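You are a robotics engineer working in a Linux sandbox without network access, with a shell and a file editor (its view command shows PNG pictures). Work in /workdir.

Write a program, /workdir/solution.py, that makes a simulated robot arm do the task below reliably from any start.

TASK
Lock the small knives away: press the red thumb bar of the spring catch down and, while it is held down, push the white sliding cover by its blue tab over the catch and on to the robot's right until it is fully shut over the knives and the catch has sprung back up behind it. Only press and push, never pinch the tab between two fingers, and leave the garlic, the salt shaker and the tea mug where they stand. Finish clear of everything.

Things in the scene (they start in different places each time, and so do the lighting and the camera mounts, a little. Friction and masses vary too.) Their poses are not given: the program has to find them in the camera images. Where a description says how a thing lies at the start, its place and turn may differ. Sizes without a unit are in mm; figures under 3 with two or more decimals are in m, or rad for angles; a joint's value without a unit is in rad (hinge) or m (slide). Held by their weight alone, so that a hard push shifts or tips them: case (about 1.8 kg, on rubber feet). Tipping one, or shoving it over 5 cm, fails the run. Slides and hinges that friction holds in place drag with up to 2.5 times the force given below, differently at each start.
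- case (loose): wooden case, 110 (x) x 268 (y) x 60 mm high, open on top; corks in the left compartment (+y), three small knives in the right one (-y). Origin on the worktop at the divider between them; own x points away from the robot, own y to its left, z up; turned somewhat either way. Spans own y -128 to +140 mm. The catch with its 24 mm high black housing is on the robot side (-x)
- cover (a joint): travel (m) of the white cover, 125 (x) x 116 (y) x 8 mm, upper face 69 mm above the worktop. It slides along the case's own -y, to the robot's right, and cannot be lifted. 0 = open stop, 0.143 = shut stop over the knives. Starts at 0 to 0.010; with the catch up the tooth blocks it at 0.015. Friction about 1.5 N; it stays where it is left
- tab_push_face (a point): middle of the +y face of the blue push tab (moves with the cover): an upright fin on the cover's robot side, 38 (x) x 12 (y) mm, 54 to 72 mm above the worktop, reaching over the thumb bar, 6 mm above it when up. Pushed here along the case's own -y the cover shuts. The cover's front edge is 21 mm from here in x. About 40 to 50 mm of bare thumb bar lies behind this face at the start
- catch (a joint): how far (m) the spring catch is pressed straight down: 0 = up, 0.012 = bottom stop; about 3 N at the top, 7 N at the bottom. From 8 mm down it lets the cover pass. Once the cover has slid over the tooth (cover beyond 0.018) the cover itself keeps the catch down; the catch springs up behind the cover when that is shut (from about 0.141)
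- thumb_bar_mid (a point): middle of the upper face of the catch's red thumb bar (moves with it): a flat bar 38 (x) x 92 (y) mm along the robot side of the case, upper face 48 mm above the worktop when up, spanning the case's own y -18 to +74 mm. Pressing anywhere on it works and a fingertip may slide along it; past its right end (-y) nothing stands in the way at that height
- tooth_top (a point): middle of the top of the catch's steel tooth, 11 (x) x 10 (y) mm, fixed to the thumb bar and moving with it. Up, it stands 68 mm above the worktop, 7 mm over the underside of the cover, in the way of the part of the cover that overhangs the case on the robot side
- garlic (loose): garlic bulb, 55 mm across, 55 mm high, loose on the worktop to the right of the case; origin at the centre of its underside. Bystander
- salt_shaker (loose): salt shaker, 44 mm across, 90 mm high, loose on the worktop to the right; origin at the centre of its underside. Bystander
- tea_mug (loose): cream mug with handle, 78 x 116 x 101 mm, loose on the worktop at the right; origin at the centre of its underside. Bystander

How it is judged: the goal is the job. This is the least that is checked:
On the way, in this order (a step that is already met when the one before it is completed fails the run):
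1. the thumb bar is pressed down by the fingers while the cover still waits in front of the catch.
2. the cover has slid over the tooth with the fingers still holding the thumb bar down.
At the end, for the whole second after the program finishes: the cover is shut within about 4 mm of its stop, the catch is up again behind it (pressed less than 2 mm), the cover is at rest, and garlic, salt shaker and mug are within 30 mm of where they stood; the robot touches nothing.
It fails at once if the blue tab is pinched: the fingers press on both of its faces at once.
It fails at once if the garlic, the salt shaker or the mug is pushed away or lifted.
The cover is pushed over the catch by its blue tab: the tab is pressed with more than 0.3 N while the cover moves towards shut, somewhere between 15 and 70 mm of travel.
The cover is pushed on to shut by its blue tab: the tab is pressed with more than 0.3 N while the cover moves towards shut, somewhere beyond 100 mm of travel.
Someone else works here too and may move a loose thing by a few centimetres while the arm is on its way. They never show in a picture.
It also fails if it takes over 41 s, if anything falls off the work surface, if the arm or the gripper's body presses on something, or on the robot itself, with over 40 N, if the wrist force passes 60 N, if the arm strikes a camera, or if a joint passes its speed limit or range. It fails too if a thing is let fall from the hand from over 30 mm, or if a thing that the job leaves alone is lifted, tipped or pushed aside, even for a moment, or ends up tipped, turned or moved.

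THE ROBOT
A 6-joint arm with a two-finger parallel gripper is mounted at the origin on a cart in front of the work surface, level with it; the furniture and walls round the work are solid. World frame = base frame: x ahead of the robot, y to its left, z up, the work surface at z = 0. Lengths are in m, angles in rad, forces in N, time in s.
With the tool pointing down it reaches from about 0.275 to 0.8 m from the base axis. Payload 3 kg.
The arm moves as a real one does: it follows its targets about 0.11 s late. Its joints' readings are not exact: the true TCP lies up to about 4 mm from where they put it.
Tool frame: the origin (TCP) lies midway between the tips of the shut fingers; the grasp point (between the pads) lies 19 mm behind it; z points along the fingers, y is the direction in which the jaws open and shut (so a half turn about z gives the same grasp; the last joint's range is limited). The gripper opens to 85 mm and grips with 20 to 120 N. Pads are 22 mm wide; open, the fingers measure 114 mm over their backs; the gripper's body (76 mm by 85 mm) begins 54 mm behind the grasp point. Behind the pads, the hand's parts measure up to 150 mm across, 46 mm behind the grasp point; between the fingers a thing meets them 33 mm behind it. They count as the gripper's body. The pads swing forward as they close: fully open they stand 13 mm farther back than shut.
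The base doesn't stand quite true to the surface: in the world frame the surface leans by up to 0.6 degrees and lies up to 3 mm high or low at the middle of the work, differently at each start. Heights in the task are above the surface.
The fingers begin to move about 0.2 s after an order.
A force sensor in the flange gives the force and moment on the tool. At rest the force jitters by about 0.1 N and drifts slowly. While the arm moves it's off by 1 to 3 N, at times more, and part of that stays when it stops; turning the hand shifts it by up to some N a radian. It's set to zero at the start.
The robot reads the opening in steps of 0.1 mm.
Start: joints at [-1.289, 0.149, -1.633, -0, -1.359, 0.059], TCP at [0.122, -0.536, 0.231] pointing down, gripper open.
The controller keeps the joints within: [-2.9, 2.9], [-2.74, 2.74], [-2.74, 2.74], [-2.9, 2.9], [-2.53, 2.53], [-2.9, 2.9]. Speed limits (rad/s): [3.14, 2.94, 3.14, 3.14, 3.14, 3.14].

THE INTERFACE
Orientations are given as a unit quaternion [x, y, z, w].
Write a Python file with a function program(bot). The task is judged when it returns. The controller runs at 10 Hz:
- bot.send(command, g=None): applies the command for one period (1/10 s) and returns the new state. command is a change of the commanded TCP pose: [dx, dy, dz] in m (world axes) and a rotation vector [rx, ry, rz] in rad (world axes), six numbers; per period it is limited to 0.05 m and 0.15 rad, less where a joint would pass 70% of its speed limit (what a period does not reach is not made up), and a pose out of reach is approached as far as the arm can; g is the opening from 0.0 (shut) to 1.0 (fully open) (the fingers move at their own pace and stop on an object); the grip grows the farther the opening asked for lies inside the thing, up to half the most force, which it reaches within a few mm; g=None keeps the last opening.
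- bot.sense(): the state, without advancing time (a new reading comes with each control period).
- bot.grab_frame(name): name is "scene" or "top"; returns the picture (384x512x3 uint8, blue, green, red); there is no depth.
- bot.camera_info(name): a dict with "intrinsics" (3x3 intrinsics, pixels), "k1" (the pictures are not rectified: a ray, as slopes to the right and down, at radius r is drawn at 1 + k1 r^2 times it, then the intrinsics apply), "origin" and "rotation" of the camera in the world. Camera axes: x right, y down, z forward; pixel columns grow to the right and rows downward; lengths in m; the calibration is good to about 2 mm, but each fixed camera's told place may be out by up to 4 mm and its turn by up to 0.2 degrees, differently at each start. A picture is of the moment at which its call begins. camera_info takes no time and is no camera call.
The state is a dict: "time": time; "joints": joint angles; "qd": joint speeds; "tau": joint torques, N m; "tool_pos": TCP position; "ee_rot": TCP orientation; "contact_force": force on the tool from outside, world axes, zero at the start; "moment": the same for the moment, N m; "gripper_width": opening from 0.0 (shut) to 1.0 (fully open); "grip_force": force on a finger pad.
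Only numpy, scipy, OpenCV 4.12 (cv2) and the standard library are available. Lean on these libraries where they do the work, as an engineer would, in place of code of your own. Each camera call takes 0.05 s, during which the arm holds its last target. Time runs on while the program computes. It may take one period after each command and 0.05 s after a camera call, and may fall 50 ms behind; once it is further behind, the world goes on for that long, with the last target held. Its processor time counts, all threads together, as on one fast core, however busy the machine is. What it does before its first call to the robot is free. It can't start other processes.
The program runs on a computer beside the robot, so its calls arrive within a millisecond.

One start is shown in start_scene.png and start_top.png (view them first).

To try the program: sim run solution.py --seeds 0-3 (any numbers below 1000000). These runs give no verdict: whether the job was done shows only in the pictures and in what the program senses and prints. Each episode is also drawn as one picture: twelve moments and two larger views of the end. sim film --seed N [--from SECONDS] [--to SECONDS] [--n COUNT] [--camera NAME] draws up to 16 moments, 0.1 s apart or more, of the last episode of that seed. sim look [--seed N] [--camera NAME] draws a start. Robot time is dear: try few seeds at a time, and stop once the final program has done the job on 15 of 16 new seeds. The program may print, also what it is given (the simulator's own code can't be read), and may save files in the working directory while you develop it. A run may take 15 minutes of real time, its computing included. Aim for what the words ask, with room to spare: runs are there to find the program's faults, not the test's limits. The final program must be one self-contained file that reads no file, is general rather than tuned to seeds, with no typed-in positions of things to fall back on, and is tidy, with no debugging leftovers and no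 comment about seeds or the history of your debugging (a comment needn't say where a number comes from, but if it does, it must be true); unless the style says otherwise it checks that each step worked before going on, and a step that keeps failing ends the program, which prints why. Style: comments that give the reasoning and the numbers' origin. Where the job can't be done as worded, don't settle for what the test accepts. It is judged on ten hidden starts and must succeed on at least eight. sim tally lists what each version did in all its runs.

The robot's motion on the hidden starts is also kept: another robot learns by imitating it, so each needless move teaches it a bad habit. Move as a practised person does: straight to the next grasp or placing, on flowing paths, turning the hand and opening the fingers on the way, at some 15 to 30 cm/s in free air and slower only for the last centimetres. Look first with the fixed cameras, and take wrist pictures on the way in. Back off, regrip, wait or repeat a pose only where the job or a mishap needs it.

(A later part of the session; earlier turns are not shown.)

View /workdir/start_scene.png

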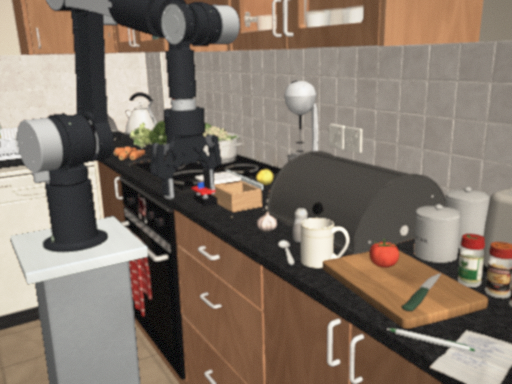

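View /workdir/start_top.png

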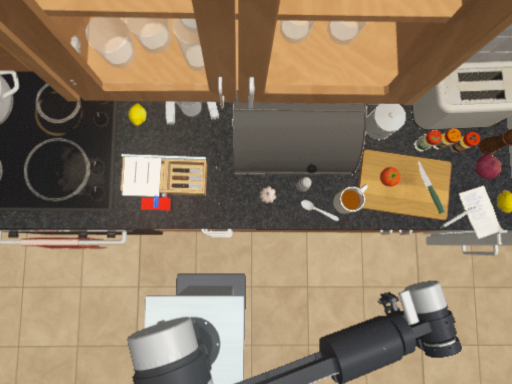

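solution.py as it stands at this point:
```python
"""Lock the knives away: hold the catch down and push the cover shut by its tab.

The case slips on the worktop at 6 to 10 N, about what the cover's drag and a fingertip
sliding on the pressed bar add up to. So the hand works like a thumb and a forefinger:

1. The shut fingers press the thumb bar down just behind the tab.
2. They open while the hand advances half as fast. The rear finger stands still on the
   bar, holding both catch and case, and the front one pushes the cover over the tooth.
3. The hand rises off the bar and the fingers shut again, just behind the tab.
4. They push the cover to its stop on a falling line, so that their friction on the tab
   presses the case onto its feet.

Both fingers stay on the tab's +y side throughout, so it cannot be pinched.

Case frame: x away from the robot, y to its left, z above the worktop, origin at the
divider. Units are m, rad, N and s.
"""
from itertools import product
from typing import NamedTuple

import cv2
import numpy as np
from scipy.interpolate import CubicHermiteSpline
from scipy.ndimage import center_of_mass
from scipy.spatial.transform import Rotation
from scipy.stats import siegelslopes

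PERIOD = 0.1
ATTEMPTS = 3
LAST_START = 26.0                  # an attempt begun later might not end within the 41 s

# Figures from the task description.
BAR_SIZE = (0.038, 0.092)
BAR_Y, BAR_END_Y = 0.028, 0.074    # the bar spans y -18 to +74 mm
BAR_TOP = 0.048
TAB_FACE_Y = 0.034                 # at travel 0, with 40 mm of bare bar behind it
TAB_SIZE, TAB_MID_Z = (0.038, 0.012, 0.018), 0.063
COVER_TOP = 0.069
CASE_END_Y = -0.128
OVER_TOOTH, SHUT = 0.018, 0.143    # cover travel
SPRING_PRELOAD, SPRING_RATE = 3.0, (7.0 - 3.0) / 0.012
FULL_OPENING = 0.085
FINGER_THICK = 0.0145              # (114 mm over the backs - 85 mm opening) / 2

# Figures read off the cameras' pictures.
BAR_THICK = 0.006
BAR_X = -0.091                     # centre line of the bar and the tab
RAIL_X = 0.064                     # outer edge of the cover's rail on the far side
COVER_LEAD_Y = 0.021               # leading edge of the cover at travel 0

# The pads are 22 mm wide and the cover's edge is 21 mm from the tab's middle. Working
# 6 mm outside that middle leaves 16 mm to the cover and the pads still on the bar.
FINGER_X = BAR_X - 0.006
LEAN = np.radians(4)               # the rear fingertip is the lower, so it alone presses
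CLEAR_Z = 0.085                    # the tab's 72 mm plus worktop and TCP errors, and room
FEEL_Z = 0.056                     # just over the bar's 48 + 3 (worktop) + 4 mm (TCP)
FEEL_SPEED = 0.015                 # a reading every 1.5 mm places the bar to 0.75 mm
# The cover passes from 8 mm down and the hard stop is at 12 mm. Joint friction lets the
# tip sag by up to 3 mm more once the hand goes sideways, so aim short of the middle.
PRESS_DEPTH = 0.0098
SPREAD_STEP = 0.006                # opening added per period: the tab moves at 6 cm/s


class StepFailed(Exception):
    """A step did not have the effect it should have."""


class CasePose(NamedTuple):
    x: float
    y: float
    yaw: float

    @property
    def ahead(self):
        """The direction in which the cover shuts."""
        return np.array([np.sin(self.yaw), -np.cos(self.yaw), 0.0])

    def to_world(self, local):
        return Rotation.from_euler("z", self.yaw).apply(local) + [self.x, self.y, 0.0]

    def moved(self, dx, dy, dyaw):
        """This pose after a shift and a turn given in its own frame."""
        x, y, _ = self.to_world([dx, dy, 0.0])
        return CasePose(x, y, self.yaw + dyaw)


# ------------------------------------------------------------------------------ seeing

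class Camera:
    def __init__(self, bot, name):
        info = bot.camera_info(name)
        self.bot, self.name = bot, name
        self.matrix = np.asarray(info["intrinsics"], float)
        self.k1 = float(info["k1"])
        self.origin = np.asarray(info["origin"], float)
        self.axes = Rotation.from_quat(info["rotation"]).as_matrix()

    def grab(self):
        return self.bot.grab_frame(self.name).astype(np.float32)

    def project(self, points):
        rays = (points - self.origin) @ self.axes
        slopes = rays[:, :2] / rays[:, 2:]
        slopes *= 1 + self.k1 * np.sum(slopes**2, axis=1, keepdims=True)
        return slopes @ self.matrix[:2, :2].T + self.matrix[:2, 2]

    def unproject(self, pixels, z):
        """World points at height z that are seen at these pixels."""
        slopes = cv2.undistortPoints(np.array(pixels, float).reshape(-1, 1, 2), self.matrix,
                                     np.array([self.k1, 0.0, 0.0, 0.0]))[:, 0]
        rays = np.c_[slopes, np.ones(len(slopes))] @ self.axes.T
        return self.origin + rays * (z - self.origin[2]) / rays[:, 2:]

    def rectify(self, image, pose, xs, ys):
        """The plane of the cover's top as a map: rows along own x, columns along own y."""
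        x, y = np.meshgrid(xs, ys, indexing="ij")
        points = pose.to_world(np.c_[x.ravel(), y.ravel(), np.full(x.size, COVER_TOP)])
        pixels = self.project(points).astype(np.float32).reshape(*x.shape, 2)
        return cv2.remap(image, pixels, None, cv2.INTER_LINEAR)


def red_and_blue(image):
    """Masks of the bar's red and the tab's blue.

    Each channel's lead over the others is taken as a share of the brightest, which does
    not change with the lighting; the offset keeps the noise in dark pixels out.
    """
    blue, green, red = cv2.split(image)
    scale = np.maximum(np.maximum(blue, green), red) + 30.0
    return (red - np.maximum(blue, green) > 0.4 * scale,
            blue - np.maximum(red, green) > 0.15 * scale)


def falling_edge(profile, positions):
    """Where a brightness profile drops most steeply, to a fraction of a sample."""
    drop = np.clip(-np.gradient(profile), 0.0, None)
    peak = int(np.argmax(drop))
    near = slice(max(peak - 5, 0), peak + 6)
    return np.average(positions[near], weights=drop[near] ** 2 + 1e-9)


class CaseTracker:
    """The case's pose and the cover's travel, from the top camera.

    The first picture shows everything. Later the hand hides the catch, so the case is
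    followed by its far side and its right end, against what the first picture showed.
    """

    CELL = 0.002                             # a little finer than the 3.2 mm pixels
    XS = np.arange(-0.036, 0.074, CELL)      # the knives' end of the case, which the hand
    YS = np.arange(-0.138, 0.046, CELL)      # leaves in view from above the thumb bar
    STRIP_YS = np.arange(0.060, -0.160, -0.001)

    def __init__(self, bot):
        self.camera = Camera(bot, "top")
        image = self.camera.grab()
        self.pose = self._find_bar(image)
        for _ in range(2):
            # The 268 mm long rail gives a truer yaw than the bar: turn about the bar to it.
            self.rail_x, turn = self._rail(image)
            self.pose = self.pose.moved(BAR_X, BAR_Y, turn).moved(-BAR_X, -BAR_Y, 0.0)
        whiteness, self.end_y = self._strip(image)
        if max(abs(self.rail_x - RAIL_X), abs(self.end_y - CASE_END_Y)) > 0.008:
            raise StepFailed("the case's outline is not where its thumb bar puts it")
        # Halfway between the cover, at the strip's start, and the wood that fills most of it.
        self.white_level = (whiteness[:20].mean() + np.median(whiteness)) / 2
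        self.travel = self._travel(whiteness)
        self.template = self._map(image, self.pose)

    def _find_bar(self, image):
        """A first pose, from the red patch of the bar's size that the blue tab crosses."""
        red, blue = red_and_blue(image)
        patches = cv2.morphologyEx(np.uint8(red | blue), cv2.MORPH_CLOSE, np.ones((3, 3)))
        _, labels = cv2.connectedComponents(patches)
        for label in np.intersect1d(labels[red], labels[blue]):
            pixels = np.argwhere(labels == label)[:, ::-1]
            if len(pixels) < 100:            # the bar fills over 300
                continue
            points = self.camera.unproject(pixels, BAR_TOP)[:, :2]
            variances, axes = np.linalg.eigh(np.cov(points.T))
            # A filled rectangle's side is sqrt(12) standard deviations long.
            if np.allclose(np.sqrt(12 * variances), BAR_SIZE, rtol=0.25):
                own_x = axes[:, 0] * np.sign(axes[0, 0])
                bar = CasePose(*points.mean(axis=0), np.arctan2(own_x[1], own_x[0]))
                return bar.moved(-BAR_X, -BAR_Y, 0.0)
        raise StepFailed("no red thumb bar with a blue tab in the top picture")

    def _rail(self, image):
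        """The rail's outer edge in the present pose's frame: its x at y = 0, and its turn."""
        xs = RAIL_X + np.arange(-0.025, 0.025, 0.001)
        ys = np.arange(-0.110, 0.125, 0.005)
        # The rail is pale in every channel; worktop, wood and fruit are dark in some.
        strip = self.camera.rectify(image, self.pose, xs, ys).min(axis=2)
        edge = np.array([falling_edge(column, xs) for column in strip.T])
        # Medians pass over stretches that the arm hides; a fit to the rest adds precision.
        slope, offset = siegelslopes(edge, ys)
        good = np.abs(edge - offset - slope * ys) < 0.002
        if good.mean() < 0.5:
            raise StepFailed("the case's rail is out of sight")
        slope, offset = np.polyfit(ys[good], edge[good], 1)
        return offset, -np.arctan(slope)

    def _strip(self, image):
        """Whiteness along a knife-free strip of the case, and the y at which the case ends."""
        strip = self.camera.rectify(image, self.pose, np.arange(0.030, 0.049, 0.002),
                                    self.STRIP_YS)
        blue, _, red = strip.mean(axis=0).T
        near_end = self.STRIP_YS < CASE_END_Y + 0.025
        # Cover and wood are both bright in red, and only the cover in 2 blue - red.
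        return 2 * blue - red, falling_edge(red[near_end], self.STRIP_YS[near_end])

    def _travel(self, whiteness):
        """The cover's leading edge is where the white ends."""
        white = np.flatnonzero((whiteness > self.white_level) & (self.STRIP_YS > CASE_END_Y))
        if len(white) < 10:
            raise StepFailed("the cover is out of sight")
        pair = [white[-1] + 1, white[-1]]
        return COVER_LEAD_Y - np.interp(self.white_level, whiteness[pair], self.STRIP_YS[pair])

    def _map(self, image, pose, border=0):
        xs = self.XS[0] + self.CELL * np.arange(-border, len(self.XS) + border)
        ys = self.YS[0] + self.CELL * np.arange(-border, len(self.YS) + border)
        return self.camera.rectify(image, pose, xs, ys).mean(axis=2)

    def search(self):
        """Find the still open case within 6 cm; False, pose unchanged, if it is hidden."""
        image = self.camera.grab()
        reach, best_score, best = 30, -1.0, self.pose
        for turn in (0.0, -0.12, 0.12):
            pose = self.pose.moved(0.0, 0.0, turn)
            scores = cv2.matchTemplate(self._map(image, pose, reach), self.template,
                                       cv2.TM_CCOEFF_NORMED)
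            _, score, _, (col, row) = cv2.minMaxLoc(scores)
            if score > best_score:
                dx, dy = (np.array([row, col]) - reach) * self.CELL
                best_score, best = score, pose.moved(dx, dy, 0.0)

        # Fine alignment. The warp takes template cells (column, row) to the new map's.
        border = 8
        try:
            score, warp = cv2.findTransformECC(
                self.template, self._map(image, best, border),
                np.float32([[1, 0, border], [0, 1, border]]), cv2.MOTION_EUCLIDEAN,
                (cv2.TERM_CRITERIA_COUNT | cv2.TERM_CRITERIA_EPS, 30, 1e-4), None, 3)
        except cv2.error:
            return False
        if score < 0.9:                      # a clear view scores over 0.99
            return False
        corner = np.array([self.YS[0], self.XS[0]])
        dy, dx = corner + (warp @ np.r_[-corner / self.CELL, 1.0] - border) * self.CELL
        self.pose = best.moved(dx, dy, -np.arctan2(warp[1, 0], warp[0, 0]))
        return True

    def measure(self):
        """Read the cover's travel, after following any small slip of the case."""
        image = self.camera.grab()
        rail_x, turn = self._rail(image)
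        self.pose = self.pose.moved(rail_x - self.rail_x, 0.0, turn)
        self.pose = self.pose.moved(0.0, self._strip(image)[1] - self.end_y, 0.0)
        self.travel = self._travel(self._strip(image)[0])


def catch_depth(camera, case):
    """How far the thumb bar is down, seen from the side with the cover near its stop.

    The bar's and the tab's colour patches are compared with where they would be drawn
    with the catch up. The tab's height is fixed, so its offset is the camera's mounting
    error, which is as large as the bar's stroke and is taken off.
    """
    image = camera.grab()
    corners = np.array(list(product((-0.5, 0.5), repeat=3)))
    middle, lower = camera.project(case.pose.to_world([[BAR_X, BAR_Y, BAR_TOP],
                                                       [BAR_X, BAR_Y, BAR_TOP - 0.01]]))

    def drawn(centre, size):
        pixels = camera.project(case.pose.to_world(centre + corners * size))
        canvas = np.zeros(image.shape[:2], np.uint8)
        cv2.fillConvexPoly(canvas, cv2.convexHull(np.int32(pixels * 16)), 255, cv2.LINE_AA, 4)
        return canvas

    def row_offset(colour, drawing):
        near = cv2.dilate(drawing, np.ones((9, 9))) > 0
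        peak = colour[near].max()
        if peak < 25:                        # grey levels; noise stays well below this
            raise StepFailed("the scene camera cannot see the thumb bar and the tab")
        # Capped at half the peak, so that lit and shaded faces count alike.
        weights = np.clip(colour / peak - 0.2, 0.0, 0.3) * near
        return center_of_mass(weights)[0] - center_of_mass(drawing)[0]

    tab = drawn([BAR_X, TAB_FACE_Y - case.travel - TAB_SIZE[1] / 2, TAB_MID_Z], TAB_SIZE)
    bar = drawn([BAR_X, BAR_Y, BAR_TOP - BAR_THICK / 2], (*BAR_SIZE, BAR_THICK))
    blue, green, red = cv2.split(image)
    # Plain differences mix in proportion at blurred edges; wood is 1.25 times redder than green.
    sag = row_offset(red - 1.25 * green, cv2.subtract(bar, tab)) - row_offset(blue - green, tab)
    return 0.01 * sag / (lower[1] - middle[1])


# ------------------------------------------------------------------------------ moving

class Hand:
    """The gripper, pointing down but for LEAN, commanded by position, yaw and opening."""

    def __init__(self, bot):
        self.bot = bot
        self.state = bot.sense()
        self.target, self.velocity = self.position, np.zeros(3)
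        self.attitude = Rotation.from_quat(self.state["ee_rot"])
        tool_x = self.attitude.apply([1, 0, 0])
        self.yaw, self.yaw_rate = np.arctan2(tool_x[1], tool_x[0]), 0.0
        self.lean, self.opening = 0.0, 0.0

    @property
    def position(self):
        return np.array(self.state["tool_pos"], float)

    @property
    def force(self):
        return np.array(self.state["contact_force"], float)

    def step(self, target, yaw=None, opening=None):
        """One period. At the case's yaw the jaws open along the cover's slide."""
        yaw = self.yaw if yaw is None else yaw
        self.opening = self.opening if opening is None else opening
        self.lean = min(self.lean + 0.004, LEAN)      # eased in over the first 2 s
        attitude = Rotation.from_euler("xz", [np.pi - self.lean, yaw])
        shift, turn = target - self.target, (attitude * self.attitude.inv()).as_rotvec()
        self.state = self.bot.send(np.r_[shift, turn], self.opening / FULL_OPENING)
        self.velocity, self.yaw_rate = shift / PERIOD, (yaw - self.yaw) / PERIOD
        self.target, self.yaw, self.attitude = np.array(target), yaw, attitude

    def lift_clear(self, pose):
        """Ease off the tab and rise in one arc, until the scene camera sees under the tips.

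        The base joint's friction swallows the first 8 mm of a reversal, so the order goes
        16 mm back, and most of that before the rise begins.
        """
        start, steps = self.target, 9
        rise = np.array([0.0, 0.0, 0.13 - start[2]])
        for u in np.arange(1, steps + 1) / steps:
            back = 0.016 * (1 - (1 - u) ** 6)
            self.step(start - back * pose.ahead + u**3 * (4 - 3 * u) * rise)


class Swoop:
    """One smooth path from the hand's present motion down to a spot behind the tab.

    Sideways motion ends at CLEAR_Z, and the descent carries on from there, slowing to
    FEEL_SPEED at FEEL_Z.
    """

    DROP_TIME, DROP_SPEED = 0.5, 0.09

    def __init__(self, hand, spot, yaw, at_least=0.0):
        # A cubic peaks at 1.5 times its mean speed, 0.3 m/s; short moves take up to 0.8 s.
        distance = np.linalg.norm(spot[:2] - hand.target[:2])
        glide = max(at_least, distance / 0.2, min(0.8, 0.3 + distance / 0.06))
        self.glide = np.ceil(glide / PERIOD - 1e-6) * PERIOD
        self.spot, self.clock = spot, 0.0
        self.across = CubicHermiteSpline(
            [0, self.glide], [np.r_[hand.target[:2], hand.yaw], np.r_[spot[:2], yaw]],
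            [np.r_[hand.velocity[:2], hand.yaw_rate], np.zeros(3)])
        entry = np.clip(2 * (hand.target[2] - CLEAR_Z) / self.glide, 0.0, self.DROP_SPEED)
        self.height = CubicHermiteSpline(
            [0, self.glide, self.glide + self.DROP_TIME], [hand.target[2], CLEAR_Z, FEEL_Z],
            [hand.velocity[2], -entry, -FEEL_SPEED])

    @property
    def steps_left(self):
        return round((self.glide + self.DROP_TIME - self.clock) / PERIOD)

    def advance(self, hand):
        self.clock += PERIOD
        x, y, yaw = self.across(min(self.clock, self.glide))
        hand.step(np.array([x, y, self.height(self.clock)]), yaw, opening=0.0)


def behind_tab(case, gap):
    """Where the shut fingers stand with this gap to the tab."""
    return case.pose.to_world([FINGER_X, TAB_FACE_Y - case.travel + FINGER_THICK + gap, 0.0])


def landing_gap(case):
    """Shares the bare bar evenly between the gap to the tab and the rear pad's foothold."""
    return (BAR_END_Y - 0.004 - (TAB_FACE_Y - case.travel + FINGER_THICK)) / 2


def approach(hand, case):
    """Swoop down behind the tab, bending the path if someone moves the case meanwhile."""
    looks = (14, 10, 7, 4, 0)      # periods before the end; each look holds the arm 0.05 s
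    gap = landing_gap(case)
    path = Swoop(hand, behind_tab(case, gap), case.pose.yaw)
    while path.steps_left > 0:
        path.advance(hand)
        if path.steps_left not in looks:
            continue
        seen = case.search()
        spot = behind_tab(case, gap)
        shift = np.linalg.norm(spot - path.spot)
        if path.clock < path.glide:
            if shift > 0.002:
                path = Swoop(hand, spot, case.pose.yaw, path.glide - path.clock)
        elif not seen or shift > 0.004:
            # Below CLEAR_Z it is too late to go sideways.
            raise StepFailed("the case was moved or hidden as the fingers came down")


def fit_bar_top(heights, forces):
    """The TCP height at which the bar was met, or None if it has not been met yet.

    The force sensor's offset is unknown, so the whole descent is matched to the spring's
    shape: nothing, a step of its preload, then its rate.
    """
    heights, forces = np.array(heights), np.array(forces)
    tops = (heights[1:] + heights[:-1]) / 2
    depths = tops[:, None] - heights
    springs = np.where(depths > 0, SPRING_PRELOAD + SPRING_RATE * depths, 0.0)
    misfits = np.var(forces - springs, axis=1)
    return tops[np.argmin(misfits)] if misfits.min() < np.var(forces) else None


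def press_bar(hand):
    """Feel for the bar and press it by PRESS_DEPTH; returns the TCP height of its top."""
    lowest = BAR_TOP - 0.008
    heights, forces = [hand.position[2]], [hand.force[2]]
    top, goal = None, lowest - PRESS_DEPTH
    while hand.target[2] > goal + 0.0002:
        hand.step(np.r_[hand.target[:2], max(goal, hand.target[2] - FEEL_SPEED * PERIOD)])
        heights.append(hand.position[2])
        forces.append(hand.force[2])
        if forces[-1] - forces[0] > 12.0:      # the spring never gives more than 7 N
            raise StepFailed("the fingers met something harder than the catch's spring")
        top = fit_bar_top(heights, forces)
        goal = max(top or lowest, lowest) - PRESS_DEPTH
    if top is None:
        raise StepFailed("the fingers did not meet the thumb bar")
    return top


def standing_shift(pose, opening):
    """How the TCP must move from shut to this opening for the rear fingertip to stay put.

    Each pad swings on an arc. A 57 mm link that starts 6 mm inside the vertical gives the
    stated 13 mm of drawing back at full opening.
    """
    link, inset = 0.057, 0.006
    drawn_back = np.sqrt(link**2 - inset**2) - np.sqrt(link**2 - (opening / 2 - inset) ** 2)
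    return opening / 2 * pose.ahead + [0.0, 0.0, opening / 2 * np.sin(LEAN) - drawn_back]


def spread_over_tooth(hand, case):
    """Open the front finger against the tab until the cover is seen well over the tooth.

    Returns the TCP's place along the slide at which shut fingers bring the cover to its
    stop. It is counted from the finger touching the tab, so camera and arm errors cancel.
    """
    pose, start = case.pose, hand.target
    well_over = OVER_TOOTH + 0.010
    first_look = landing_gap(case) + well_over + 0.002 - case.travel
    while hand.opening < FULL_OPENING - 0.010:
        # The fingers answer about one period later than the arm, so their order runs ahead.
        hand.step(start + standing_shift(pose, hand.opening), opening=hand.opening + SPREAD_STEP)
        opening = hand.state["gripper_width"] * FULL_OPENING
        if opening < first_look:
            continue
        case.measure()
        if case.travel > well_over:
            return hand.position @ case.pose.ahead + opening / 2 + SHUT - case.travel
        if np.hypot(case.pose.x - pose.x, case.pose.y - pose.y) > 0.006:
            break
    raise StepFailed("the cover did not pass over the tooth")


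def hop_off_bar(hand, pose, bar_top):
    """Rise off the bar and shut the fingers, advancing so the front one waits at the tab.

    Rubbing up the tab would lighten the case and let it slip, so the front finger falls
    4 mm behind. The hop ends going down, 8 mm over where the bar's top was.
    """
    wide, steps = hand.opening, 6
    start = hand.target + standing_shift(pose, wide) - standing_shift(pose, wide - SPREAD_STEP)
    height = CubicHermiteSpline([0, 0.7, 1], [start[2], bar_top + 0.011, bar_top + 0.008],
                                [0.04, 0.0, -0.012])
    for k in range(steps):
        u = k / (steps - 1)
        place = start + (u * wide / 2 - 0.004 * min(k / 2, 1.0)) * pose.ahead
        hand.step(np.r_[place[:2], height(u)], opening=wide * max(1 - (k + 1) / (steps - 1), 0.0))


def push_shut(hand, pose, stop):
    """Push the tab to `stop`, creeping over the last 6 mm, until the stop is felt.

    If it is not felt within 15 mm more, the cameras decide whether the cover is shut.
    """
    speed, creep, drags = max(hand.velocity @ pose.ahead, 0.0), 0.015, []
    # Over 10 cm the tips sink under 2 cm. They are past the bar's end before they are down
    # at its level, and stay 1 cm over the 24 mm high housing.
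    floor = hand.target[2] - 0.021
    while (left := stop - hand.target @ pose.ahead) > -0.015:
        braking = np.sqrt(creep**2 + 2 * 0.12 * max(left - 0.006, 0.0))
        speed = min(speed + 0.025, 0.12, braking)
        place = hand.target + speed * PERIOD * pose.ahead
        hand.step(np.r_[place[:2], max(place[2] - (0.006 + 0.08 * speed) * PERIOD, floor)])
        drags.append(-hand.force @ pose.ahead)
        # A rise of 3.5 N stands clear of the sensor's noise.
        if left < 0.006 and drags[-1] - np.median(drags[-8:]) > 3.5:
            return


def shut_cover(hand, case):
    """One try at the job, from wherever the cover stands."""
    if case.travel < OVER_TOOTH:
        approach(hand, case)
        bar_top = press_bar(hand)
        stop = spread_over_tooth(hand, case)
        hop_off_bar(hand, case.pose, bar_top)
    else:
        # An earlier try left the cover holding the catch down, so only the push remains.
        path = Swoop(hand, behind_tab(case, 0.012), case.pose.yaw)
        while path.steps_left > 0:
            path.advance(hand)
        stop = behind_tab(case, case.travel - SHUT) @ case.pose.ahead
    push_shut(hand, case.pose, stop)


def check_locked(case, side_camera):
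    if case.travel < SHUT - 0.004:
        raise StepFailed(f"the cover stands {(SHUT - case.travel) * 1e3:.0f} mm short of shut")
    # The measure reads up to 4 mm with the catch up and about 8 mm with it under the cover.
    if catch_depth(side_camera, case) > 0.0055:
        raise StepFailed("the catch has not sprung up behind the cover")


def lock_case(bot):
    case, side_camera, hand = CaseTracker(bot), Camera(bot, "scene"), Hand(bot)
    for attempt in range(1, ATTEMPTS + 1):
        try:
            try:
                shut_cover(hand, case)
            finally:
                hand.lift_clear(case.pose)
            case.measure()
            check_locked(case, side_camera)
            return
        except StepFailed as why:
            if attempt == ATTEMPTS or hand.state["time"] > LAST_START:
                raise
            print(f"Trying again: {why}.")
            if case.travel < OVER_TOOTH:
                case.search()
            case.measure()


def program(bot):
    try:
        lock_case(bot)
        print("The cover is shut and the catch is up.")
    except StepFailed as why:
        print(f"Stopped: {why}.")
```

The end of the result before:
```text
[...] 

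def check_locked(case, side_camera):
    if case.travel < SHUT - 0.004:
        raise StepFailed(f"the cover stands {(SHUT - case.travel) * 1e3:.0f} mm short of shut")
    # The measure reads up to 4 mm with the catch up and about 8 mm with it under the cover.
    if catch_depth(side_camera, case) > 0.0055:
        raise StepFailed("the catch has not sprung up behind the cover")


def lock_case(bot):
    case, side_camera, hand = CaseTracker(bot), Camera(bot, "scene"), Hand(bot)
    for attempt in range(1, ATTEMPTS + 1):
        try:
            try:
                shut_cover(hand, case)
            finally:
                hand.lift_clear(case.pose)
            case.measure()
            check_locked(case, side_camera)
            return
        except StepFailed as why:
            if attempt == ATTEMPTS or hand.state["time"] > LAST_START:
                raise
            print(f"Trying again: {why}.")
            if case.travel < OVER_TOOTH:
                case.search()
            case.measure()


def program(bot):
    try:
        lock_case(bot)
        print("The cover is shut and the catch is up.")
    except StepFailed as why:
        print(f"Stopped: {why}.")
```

```bash
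cd /workdir; python3 - <<'E'
s=open('/workdir/solution.py').read()
def rep(a,b):
    global s
    assert a in s,a
    s=s.replace(a,b)
rep("at 6 to 10 N","at 5 to 10 N")
rep("    lowest = BAR_TOP - 0.008\n","    lowest = BAR_TOP - 0.010       # worktop height and lean, and TCP error, all at their worst\n")
rep('''def push_shut(hand, pose, stop):
    """Push the tab to `stop`, creeping over the last 6 mm, until the stop is felt.

    If it is not felt within 15 mm more, the cameras decide whether the cover is shut.
''','''def push_shut(hand, pose, stop, force_rise):
    """Push the tab to `stop`, creeping over the last 6 mm, until the force rises there.

    If it has not risen 15 mm further on, the cameras decide whether the cover is shut.
''')
rep('''        # A rise of 3.5 N stands clear of the sensor's noise.
        if left < 0.006 and drags[-1] - np.median(drags[-8:]) > 3.5:''','''        if left < 0.006 and drags[-1] - np.median(drags[-8:]) > force_rise:''')
rep('''        hop_off_bar(hand, case.pose, bar_top)
''','''        hop_off_bar(hand, case.pose, bar_top)
        push_shut(hand, case.pose, stop, force_rise=3.5)      # clear of the sensor's noise
''')
rep('''    push_shut(hand, case.pose, stop)
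''','''        # The tab may be met close to the stop, and its drag of up to 5 N must not count.
        push_shut(hand, case.pose, stop, force_rise=7.0)
''')
rep('''    if case.travel < SHUT - 0.004:
''','''    """The travel reads to about 3 mm; the catch, up only within 2 mm of shut, does the rest."""
    if case.travel < SHUT - 0.006:
''')
rep("def lock_case(bot):\n",'def lock_case(bot):\n    """Every try, good or bad, ends with the hand lifted clear and a fresh look."""\n')
open('/workdir/solution.py','w').write(s)
E
for n in 2 3; do cat > fault.txt <<E

_s=CaseTracker.search;N=[0]
def _late(self):
    N[0]+=1
    if N[0]<=$n: self.camera.grab();return False
    return _s(self)
CaseTracker.search=_late
E
rm -f d/r_*; cat solution.py fault.txt wrap.txt > dev2.py; sim run dev2.py --seeds 13 | grep -v drawn; python3 - <<'E'
import pickle,glob,numpy as np,solution as S
d=pickle.load(open(glob.glob('d/r_*')[0],'rb'));P=S.CasePose(*d['poses'][-1][2]);M=S.Rotation.from_euler('z',-P.yaw)
print([tuple(np.round(M.apply(s['tool_pos']-[P.x,P.y,0])*1e3).astype(int).tolist()) for c,s,n in d['log'] if 3.4<s['time']<6.5 and n!='press_bar'])
E
done
```

```text
seed 13: ran (12.3 s)
  peaks (forces smoothed over 0.04 s; joint_speed as a share of its limit): {'wrist_N': 18.45, 'joint_speed': 0.26}; upsets: ['case was moved 32 mm at 2.6 s']
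  printed:
    The cover is shut and the catch is up.
    d/r_31882.pkl 10.9 catch [0.9] slip/yaw/travel [(0.6, -0.0, 27.4), (0.6, -0.1, 36.9), (0.6, -0.1, 144.5)]
1 run
[(-97, 54, 121), (-92, 64, 116), (-88, 74, 108), (-86, 81, 99), (-84, 85, 95), (-83, 86, 93), (-85, 85, 90), (-89, 80, 88), (-92, 73, 88), (-95, 65, 89), (-96, 61, 88), (-96, 59, 86), (-95, 59, 83), (-95, 59, 76), (-96, 59, 67), (-97, 58, 60)]
seed 13: ran (13.65 s)
  peaks (forces smoothed over 0.04 s; joint_speed as a share of its limit): {'wrist_N': 18.96, 'joint_speed': 0.26}; upsets: ['case was moved 32 mm at 2.6 s']
  printed:
    Trying again: the case was moved or hidden as the fingers came down.
    The cover is shut and the catch is up.
    d/r_31882.pkl 12.25 catch [1.2] slip/yaw/travel [(0.6, -0.1, 2.1), (0.7, -0.1, 27.3), (0.5, -0.1, 36.9), (0.6, -0.1, 144.5)]
1 run
[(-97, 54, 121), (-92, 64, 116), (-88, 74, 108), (-85, 81, 99), (-84, 85, 93), (-82, 87, 86), (-81, 89, 80), (-83, 93, 77), (-83, 99, 78), (-83, 101, 82), (-84, 101, 86), (-84, 101, 96), (-83, 102, 108), (-82, 102, 119), (-82, 102, 127), (-82, 102, 131), (-82, 102, 133), (-84, 100, 134), (-88, 89, 127), (-90, 82, 121), (-93, 73, 113), (-96, 65, 102), (-96, 62, 97), (-96, 60, 89), (-97, 58, 77), (-97, 58, 71)]
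```

```bash
cd /workdir; sim run solution.py --seeds 100-107 | tee o1.txt | grep -v drawn; cat > m.py <<'E'
import cv2,numpy as np,re,sys
t=[]
for seed,f in re.findall(r'seed (\d+) drawn, picture: (\S+)',open(sys.argv[1]).read()):
    a=cv2.imread(f);x=np.hstack([cv2.resize(a[820:950,140:400],None,fx=2,fy=2,interpolation=cv2.INTER_CUBIC),cv2.resize(a[835:935,810:960],None,fx=2.6,fy=2.6,interpolation=cv2.INTER_CUBIC)])
    cv2.putText(x,seed,(0,18),0,.6,(0,255,255));t.append(x)
print(len(t));cv2.imwrite('pics/m.png',np.vstack([np.hstack(t[i:i+2]) for i in range(0,len(t)-1,2)]))
E
python3 m.py o1.txt
```

View /workdir/pics/m.png

```text
seed 100: ran (11.35 s)
  peaks (forces smoothed over 0.04 s; joint_speed as a share of its limit): {'wrist_N': 11.97, 'joint_speed': 0.26}
  printed:
    The cover is shut and the catch is up.
seed 101: ran (11.45 s)
  peaks (forces smoothed over 0.04 s; joint_speed as a share of its limit): {'wrist_N': 18.62, 'joint_speed': 0.27}
  printed:
    The cover is shut and the catch is up.
seed 102: ran (11.5 s)
  peaks (forces smoothed over 0.04 s; joint_speed as a share of its limit): {'wrist_N': 14.84, 'joint_speed': 0.27}; upsets: ['case was moved 26 mm at 2.7 s']
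  printed:
    The cover is shut and the catch is up.
seed 103: ran (11.8 s)
  peaks (forces smoothed over 0.04 s; joint_speed as a share of its limit): {'wrist_N': 19.11, 'joint_speed': 0.27}; upsets: ['case was moved 18 mm at 2.7 s']
  printed:
    The cover is shut and the catch is up.
seed 104: ran (11.35 s)
  peaks (forces smoothed over 0.04 s; joint_speed as a share of its limit): {'wrist_N': 12.42, 'joint_speed': 0.27}
  printed:
    The cover is shut and the catch is up.
seed 105: ran (11.65 s)
  peaks (forces smoothed over 0.04 s; joint_speed as a share of its limit): {'wrist_N': 15.98, 'joint_speed': 0.25}; upsets: ['case was moved 29 mm at 3.1 s']
  printed:
    The cover is shut and the catch is up.
seed 106: ran (11.05 s)
  peaks (forces smoothed over 0.04 s; joint_speed as a share of its limit): {'wrist_N': 13.59, 'joint_speed': 0.28}
  printed:
    The cover is shut and the catch is up.
seed 107: ran (11.35 s)
  peaks (forces smoothed over 0.04 s; joint_speed as a share of its limit): {'wrist_N': 16.42, 'joint_speed': 0.27}
  printed:
    The cover is shut and the catch is up.
8 run
8
```

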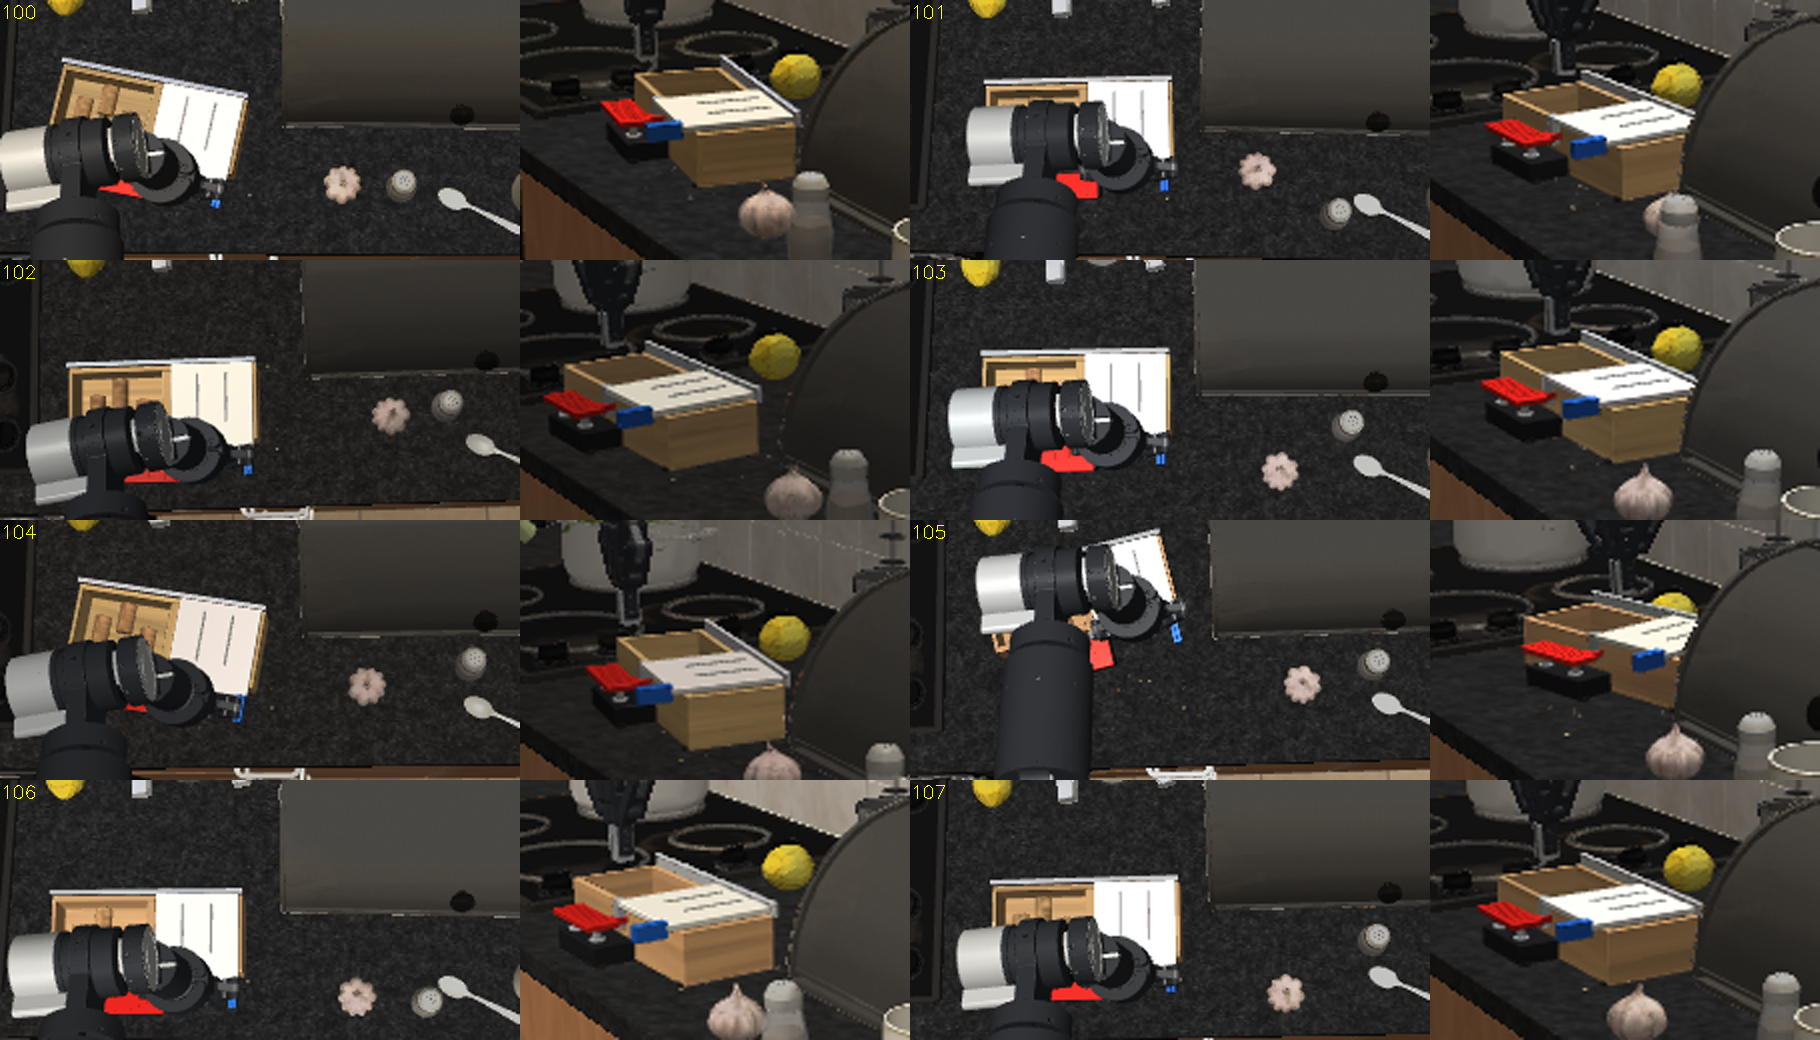

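```bash
cd /workdir; python3 - <<'E'
s=open('/workdir/solution.py').read()
def rep(a,b):
    global s
    assert a in s,a
    s=s.replace(a,b)
rep('''        """The rail's outer edge in the present pose's frame: its x at y = 0, and its turn."""
''','''        """The rail's outer edge in the present pose's frame: its x at y = 0, and its turn.

        None if over half of it is hidden.
        """
''')
rep('''            raise StepFailed("the case's rail is out of sight")
''','''            return None
''')
rep('''            self.rail_x, turn = self._rail(image)
''','''            rail = self._rail(image)
            if rail is None:
                raise StepFailed("the case's rail is out of sight")
            self.rail_x, turn = rail
''')
rep('''        rail_x, turn = self._rail(image)
        self.pose =''','''        # Over a case that stands far back the wrist hides the rail; x and yaw then stay.
        rail_x, turn = self._rail(image) or (self.rail_x, 0.0)
        self.pose =''')
open('/workdir/solution.py','w').write(s)
E
rm -f d/r_*; cat solution.py wrap.txt > dev.py; sim run dev.py --seeds 105 | grep -v drawn;  sim run solution.py --seeds 200-207 | tee o1.txt | grep -v drawn; python3 m.py o1.txt
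```

View /workdir/pics/m.png

```text
seed 105: ran (11.75 s)
  peaks (forces smoothed over 0.04 s; joint_speed as a share of its limit): {'wrist_N': 15.98, 'joint_speed': 0.25}; upsets: ['case was moved 29 mm at 3.1 s']
  printed:
    The cover is shut and the catch is up.
    d/r_30367.pkl 10.35 catch [2.4] slip/yaw/travel [(0.5, -0.0, 25.6), (0.5, -0.1, 35.9), (1.6, -0.8, 144.3)]
1 run
seed 200: ran (11.25 s)
  peaks (forces smoothed over 0.04 s; joint_speed as a share of its limit): {'wrist_N': 15.53, 'joint_speed': 0.27}
  printed:
    The cover is shut and the catch is up.
seed 201: ran (11.55 s)
  peaks (forces smoothed over 0.04 s; joint_speed as a share of its limit): {'wrist_N': 18.27, 'joint_speed': 0.25}
  printed:
    The cover is shut and the catch is up.
seed 202: ran (11.25 s)
  peaks (forces smoothed over 0.04 s; joint_speed as a share of its limit): {'wrist_N': 15.16, 'joint_speed': 0.29}
  printed:
    The cover is shut and the catch is up.
seed 203: ran (11.85 s)
  peaks (forces smoothed over 0.04 s; joint_speed as a share of its limit): {'wrist_N': 18.61, 'joint_speed': 0.26}; upsets: ['case was moved 23 mm at 3.2 s']
  printed:
    The cover is shut and the catch is up.
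seed 204: ran (11.35 s)
  peaks (forces smoothed over 0.04 s; joint_speed as a share of its limit): {'wrist_N': 15.38, 'joint_speed': 0.29}
  printed:
    The cover is shut and the catch is up.
seed 205: ran (11.5 s)
  peaks (forces smoothed over 0.04 s; joint_speed as a share of its limit): {'wrist_N': 18.2, 'joint_speed': 0.27}; upsets: ['case was moved 21 mm at 2.9 s']
  printed:
    The cover is shut and the catch is up.
seed 206: ran (11.9 s)
  peaks (forces smoothed over 0.04 s; joint_speed as a share of its limit): {'wrist_N': 15.46, 'joint_speed': 0.28}; upsets: ['case was moved 22 mm at 3.2 s']
  printed:
    The cover is shut and the catch is up.
seed 207: ran (11.35 s)
  peaks (forces smoothed over 0.04 s; joint_speed as a share of its limit): {'wrist_N': 12.87, 'joint_speed': 0.27}; upsets: ['case was moved 16 mm at 2.6 s']
  printed:
    The cover is shut and the catch is up.
8 run
8
```

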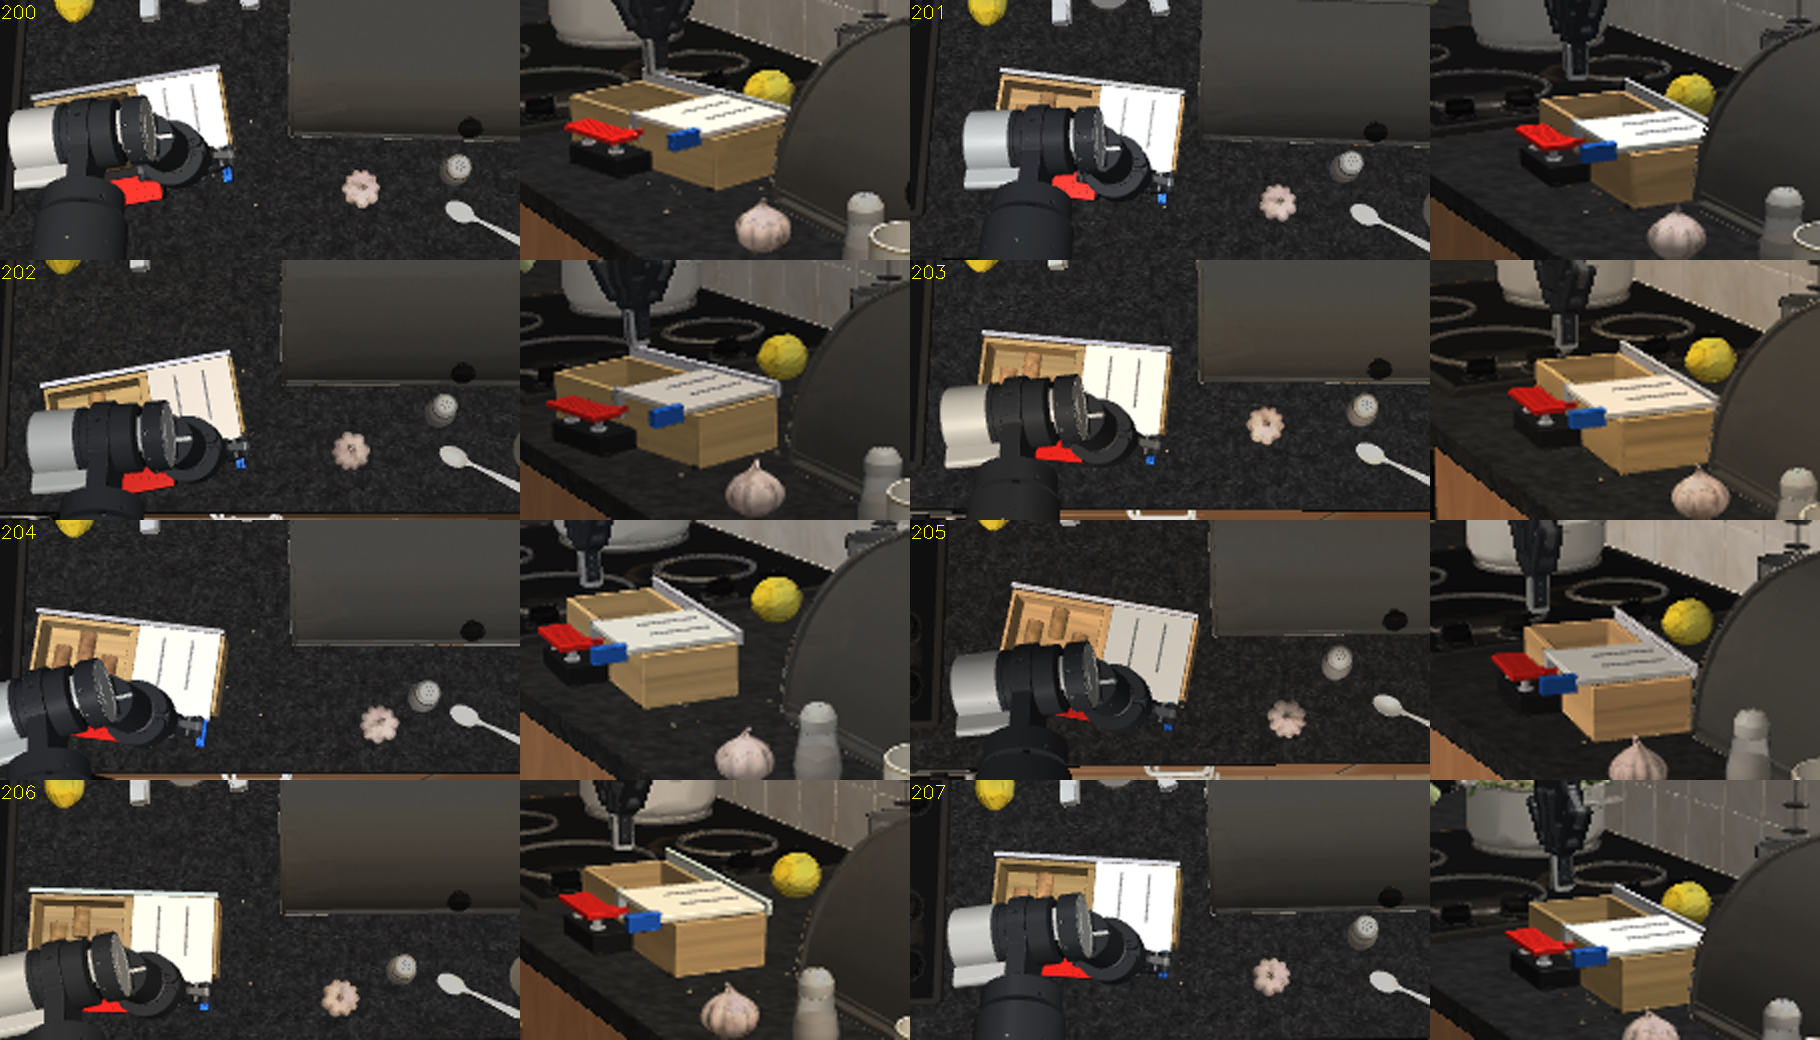

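```bash
cd /workdir; sim run solution.py --seeds 208-215 | tee o1.txt | grep -v drawn; python3 m.py o1.txt; sim tally | tail -30; python3 -m pyflakes solution.py 2>&1 | head; awk 'length>100' solution.py
```

View /workdir/pics/m.png

```text
seed 208: ran (11.3 s)
  peaks (forces smoothed over 0.04 s; joint_speed as a share of its limit): {'wrist_N': 22.29, 'joint_speed': 0.29}
  printed:
    The cover is shut and the catch is up.
seed 209: ran (11.45 s)
  peaks (forces smoothed over 0.04 s; joint_speed as a share of its limit): {'wrist_N': 13.93, 'joint_speed': 0.28}
  printed:
    The cover is shut and the catch is up.
seed 210: ran (11.6 s)
  peaks (forces smoothed over 0.04 s; joint_speed as a share of its limit): {'wrist_N': 14.93, 'joint_speed': 0.26}; upsets: ['case was moved 23 mm at 3.0 s']
  printed:
    The cover is shut and the catch is up.
seed 211: ran (11.6 s)
  peaks (forces smoothed over 0.04 s; joint_speed as a share of its limit): {'wrist_N': 18.11, 'joint_speed': 0.26}; upsets: ['case was moved 22 mm at 3.0 s']
  printed:
    The cover is shut and the catch is up.
seed 212: ran (11.45 s)
  peaks (forces smoothed over 0.04 s; joint_speed as a share of its limit): {'wrist_N': 11.57, 'joint_speed': 0.27}
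  printed:
    The cover is shut and the catch is up.
seed 213: ran (11.6 s)
  peaks (forces smoothed over 0.04 s; joint_speed as a share of its limit): {'wrist_N': 11.87, 'joint_speed': 0.28}
  printed:
    The cover is shut and the catch is up.
seed 214: ran (11.5 s)
  peaks (forces smoothed over 0.04 s; joint_speed as a share of its limit): {'wrist_N': 15.19, 'joint_speed': 0.27}; upsets: ['case was moved 24 mm at 2.8 s']
  printed:
    The cover is shut and the catch is up.
seed 215: ran (11.85 s)
  peaks (forces smoothed over 0.04 s; joint_speed as a share of its limit): {'wrist_N': 17.74, 'joint_speed': 0.27}; upsets: ['case was moved 25 mm at 2.9 s']
  printed:
    The cover is shut and the catch is up.
8 run
8
versions 1-2: 10 runs
version 3, dev.py: 2 runs, on seeds 2-3; peak wrist force 15 N, highest fall 0 mm, largest shift of a thing to be left alone 0 mm
version 4, e2.py: 1 runs, on seeds 2; peak wrist force 19 N, highest fall 0 mm, largest shift of a thing to be left alone 0 mm
version 5, dev.py: 2 runs, on seeds 2-3; peak wrist force 18 N, highest fall 0 mm, largest shift of a thing to be left alone 0 mm
version 6, dev2.py: 2 runs, on seeds 0-1; peak wrist force 29 N, highest fall 0 mm, largest shift of a thing to be left alone 0 mm
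version 7, dev.py: 6 runs, on seeds 0-5; peak wrist force 24 N, highest fall 0 mm, largest shift of a thing to be left alone 0 mm
version 8, dev.py: 6 runs, on seeds 10-15; peak wrist force 18 N, highest fall 0 mm, largest shift of a thing to be left alone 0 mm
version 9, dev2.py: 2 runs, on seeds 11-12; peak wrist force 22 N, highest fall 0 mm, largest shift of a thing to be left alone 0 mm
version 10, dev2.py: 1 runs, on seeds 13; peak wrist force 18 N, highest fall 0 mm, largest shift of a thing to be left alone 0 mm
version 11, dev2.py: 1 runs, on seeds 13; peak wrist force 19 N, highest fall 0 mm, largest shift of a thing to be left alone 0 mm
version 12, solution.py: 8 runs, on seeds 100-107; peak wrist force 19 N, highest fall 0 mm, largest shift of a thing to be left alone 0 mm
version 13, dev.py: 1 runs, on seeds 105; peak wrist force 16 N, highest fall 0 mm, largest shift of a thing to be left alone 0 mm
version 14, solution.py as it stands: 16 runs, on seeds 200-215; peak wrist force 22 N, highest fall 0 mm, largest shift of a thing to be left alone 0 mm
```

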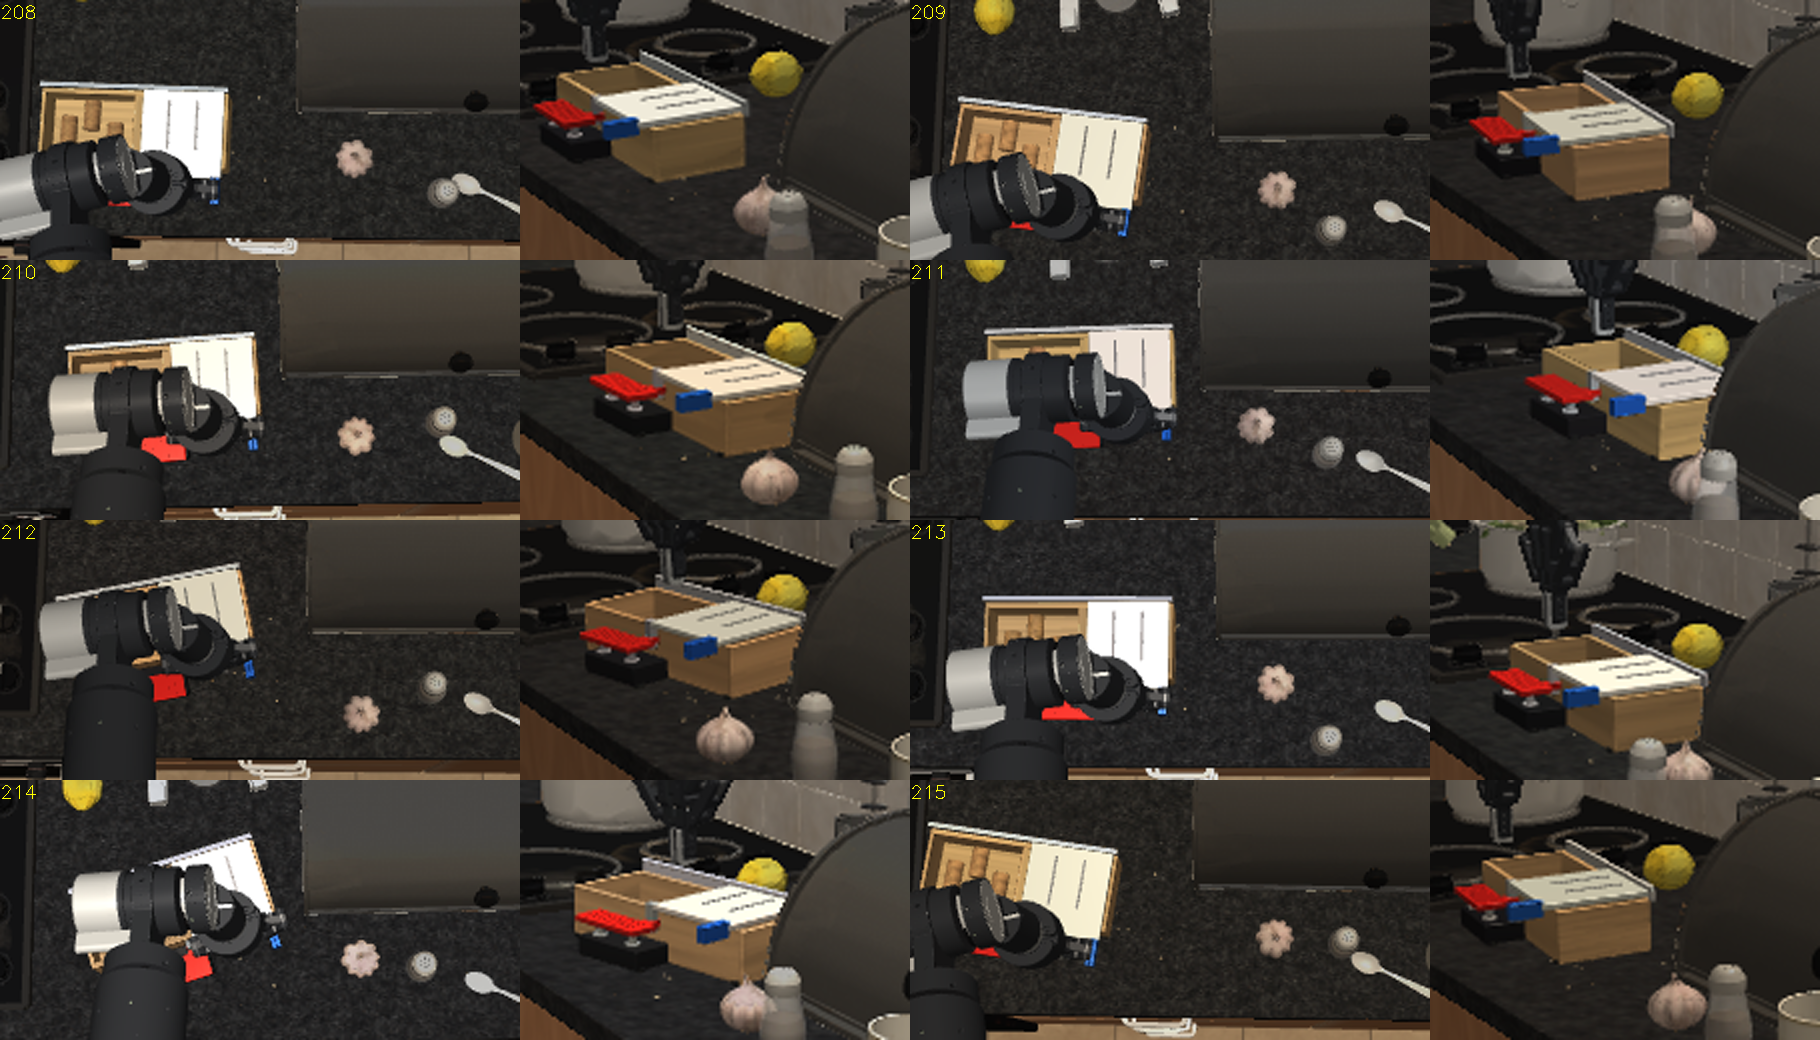

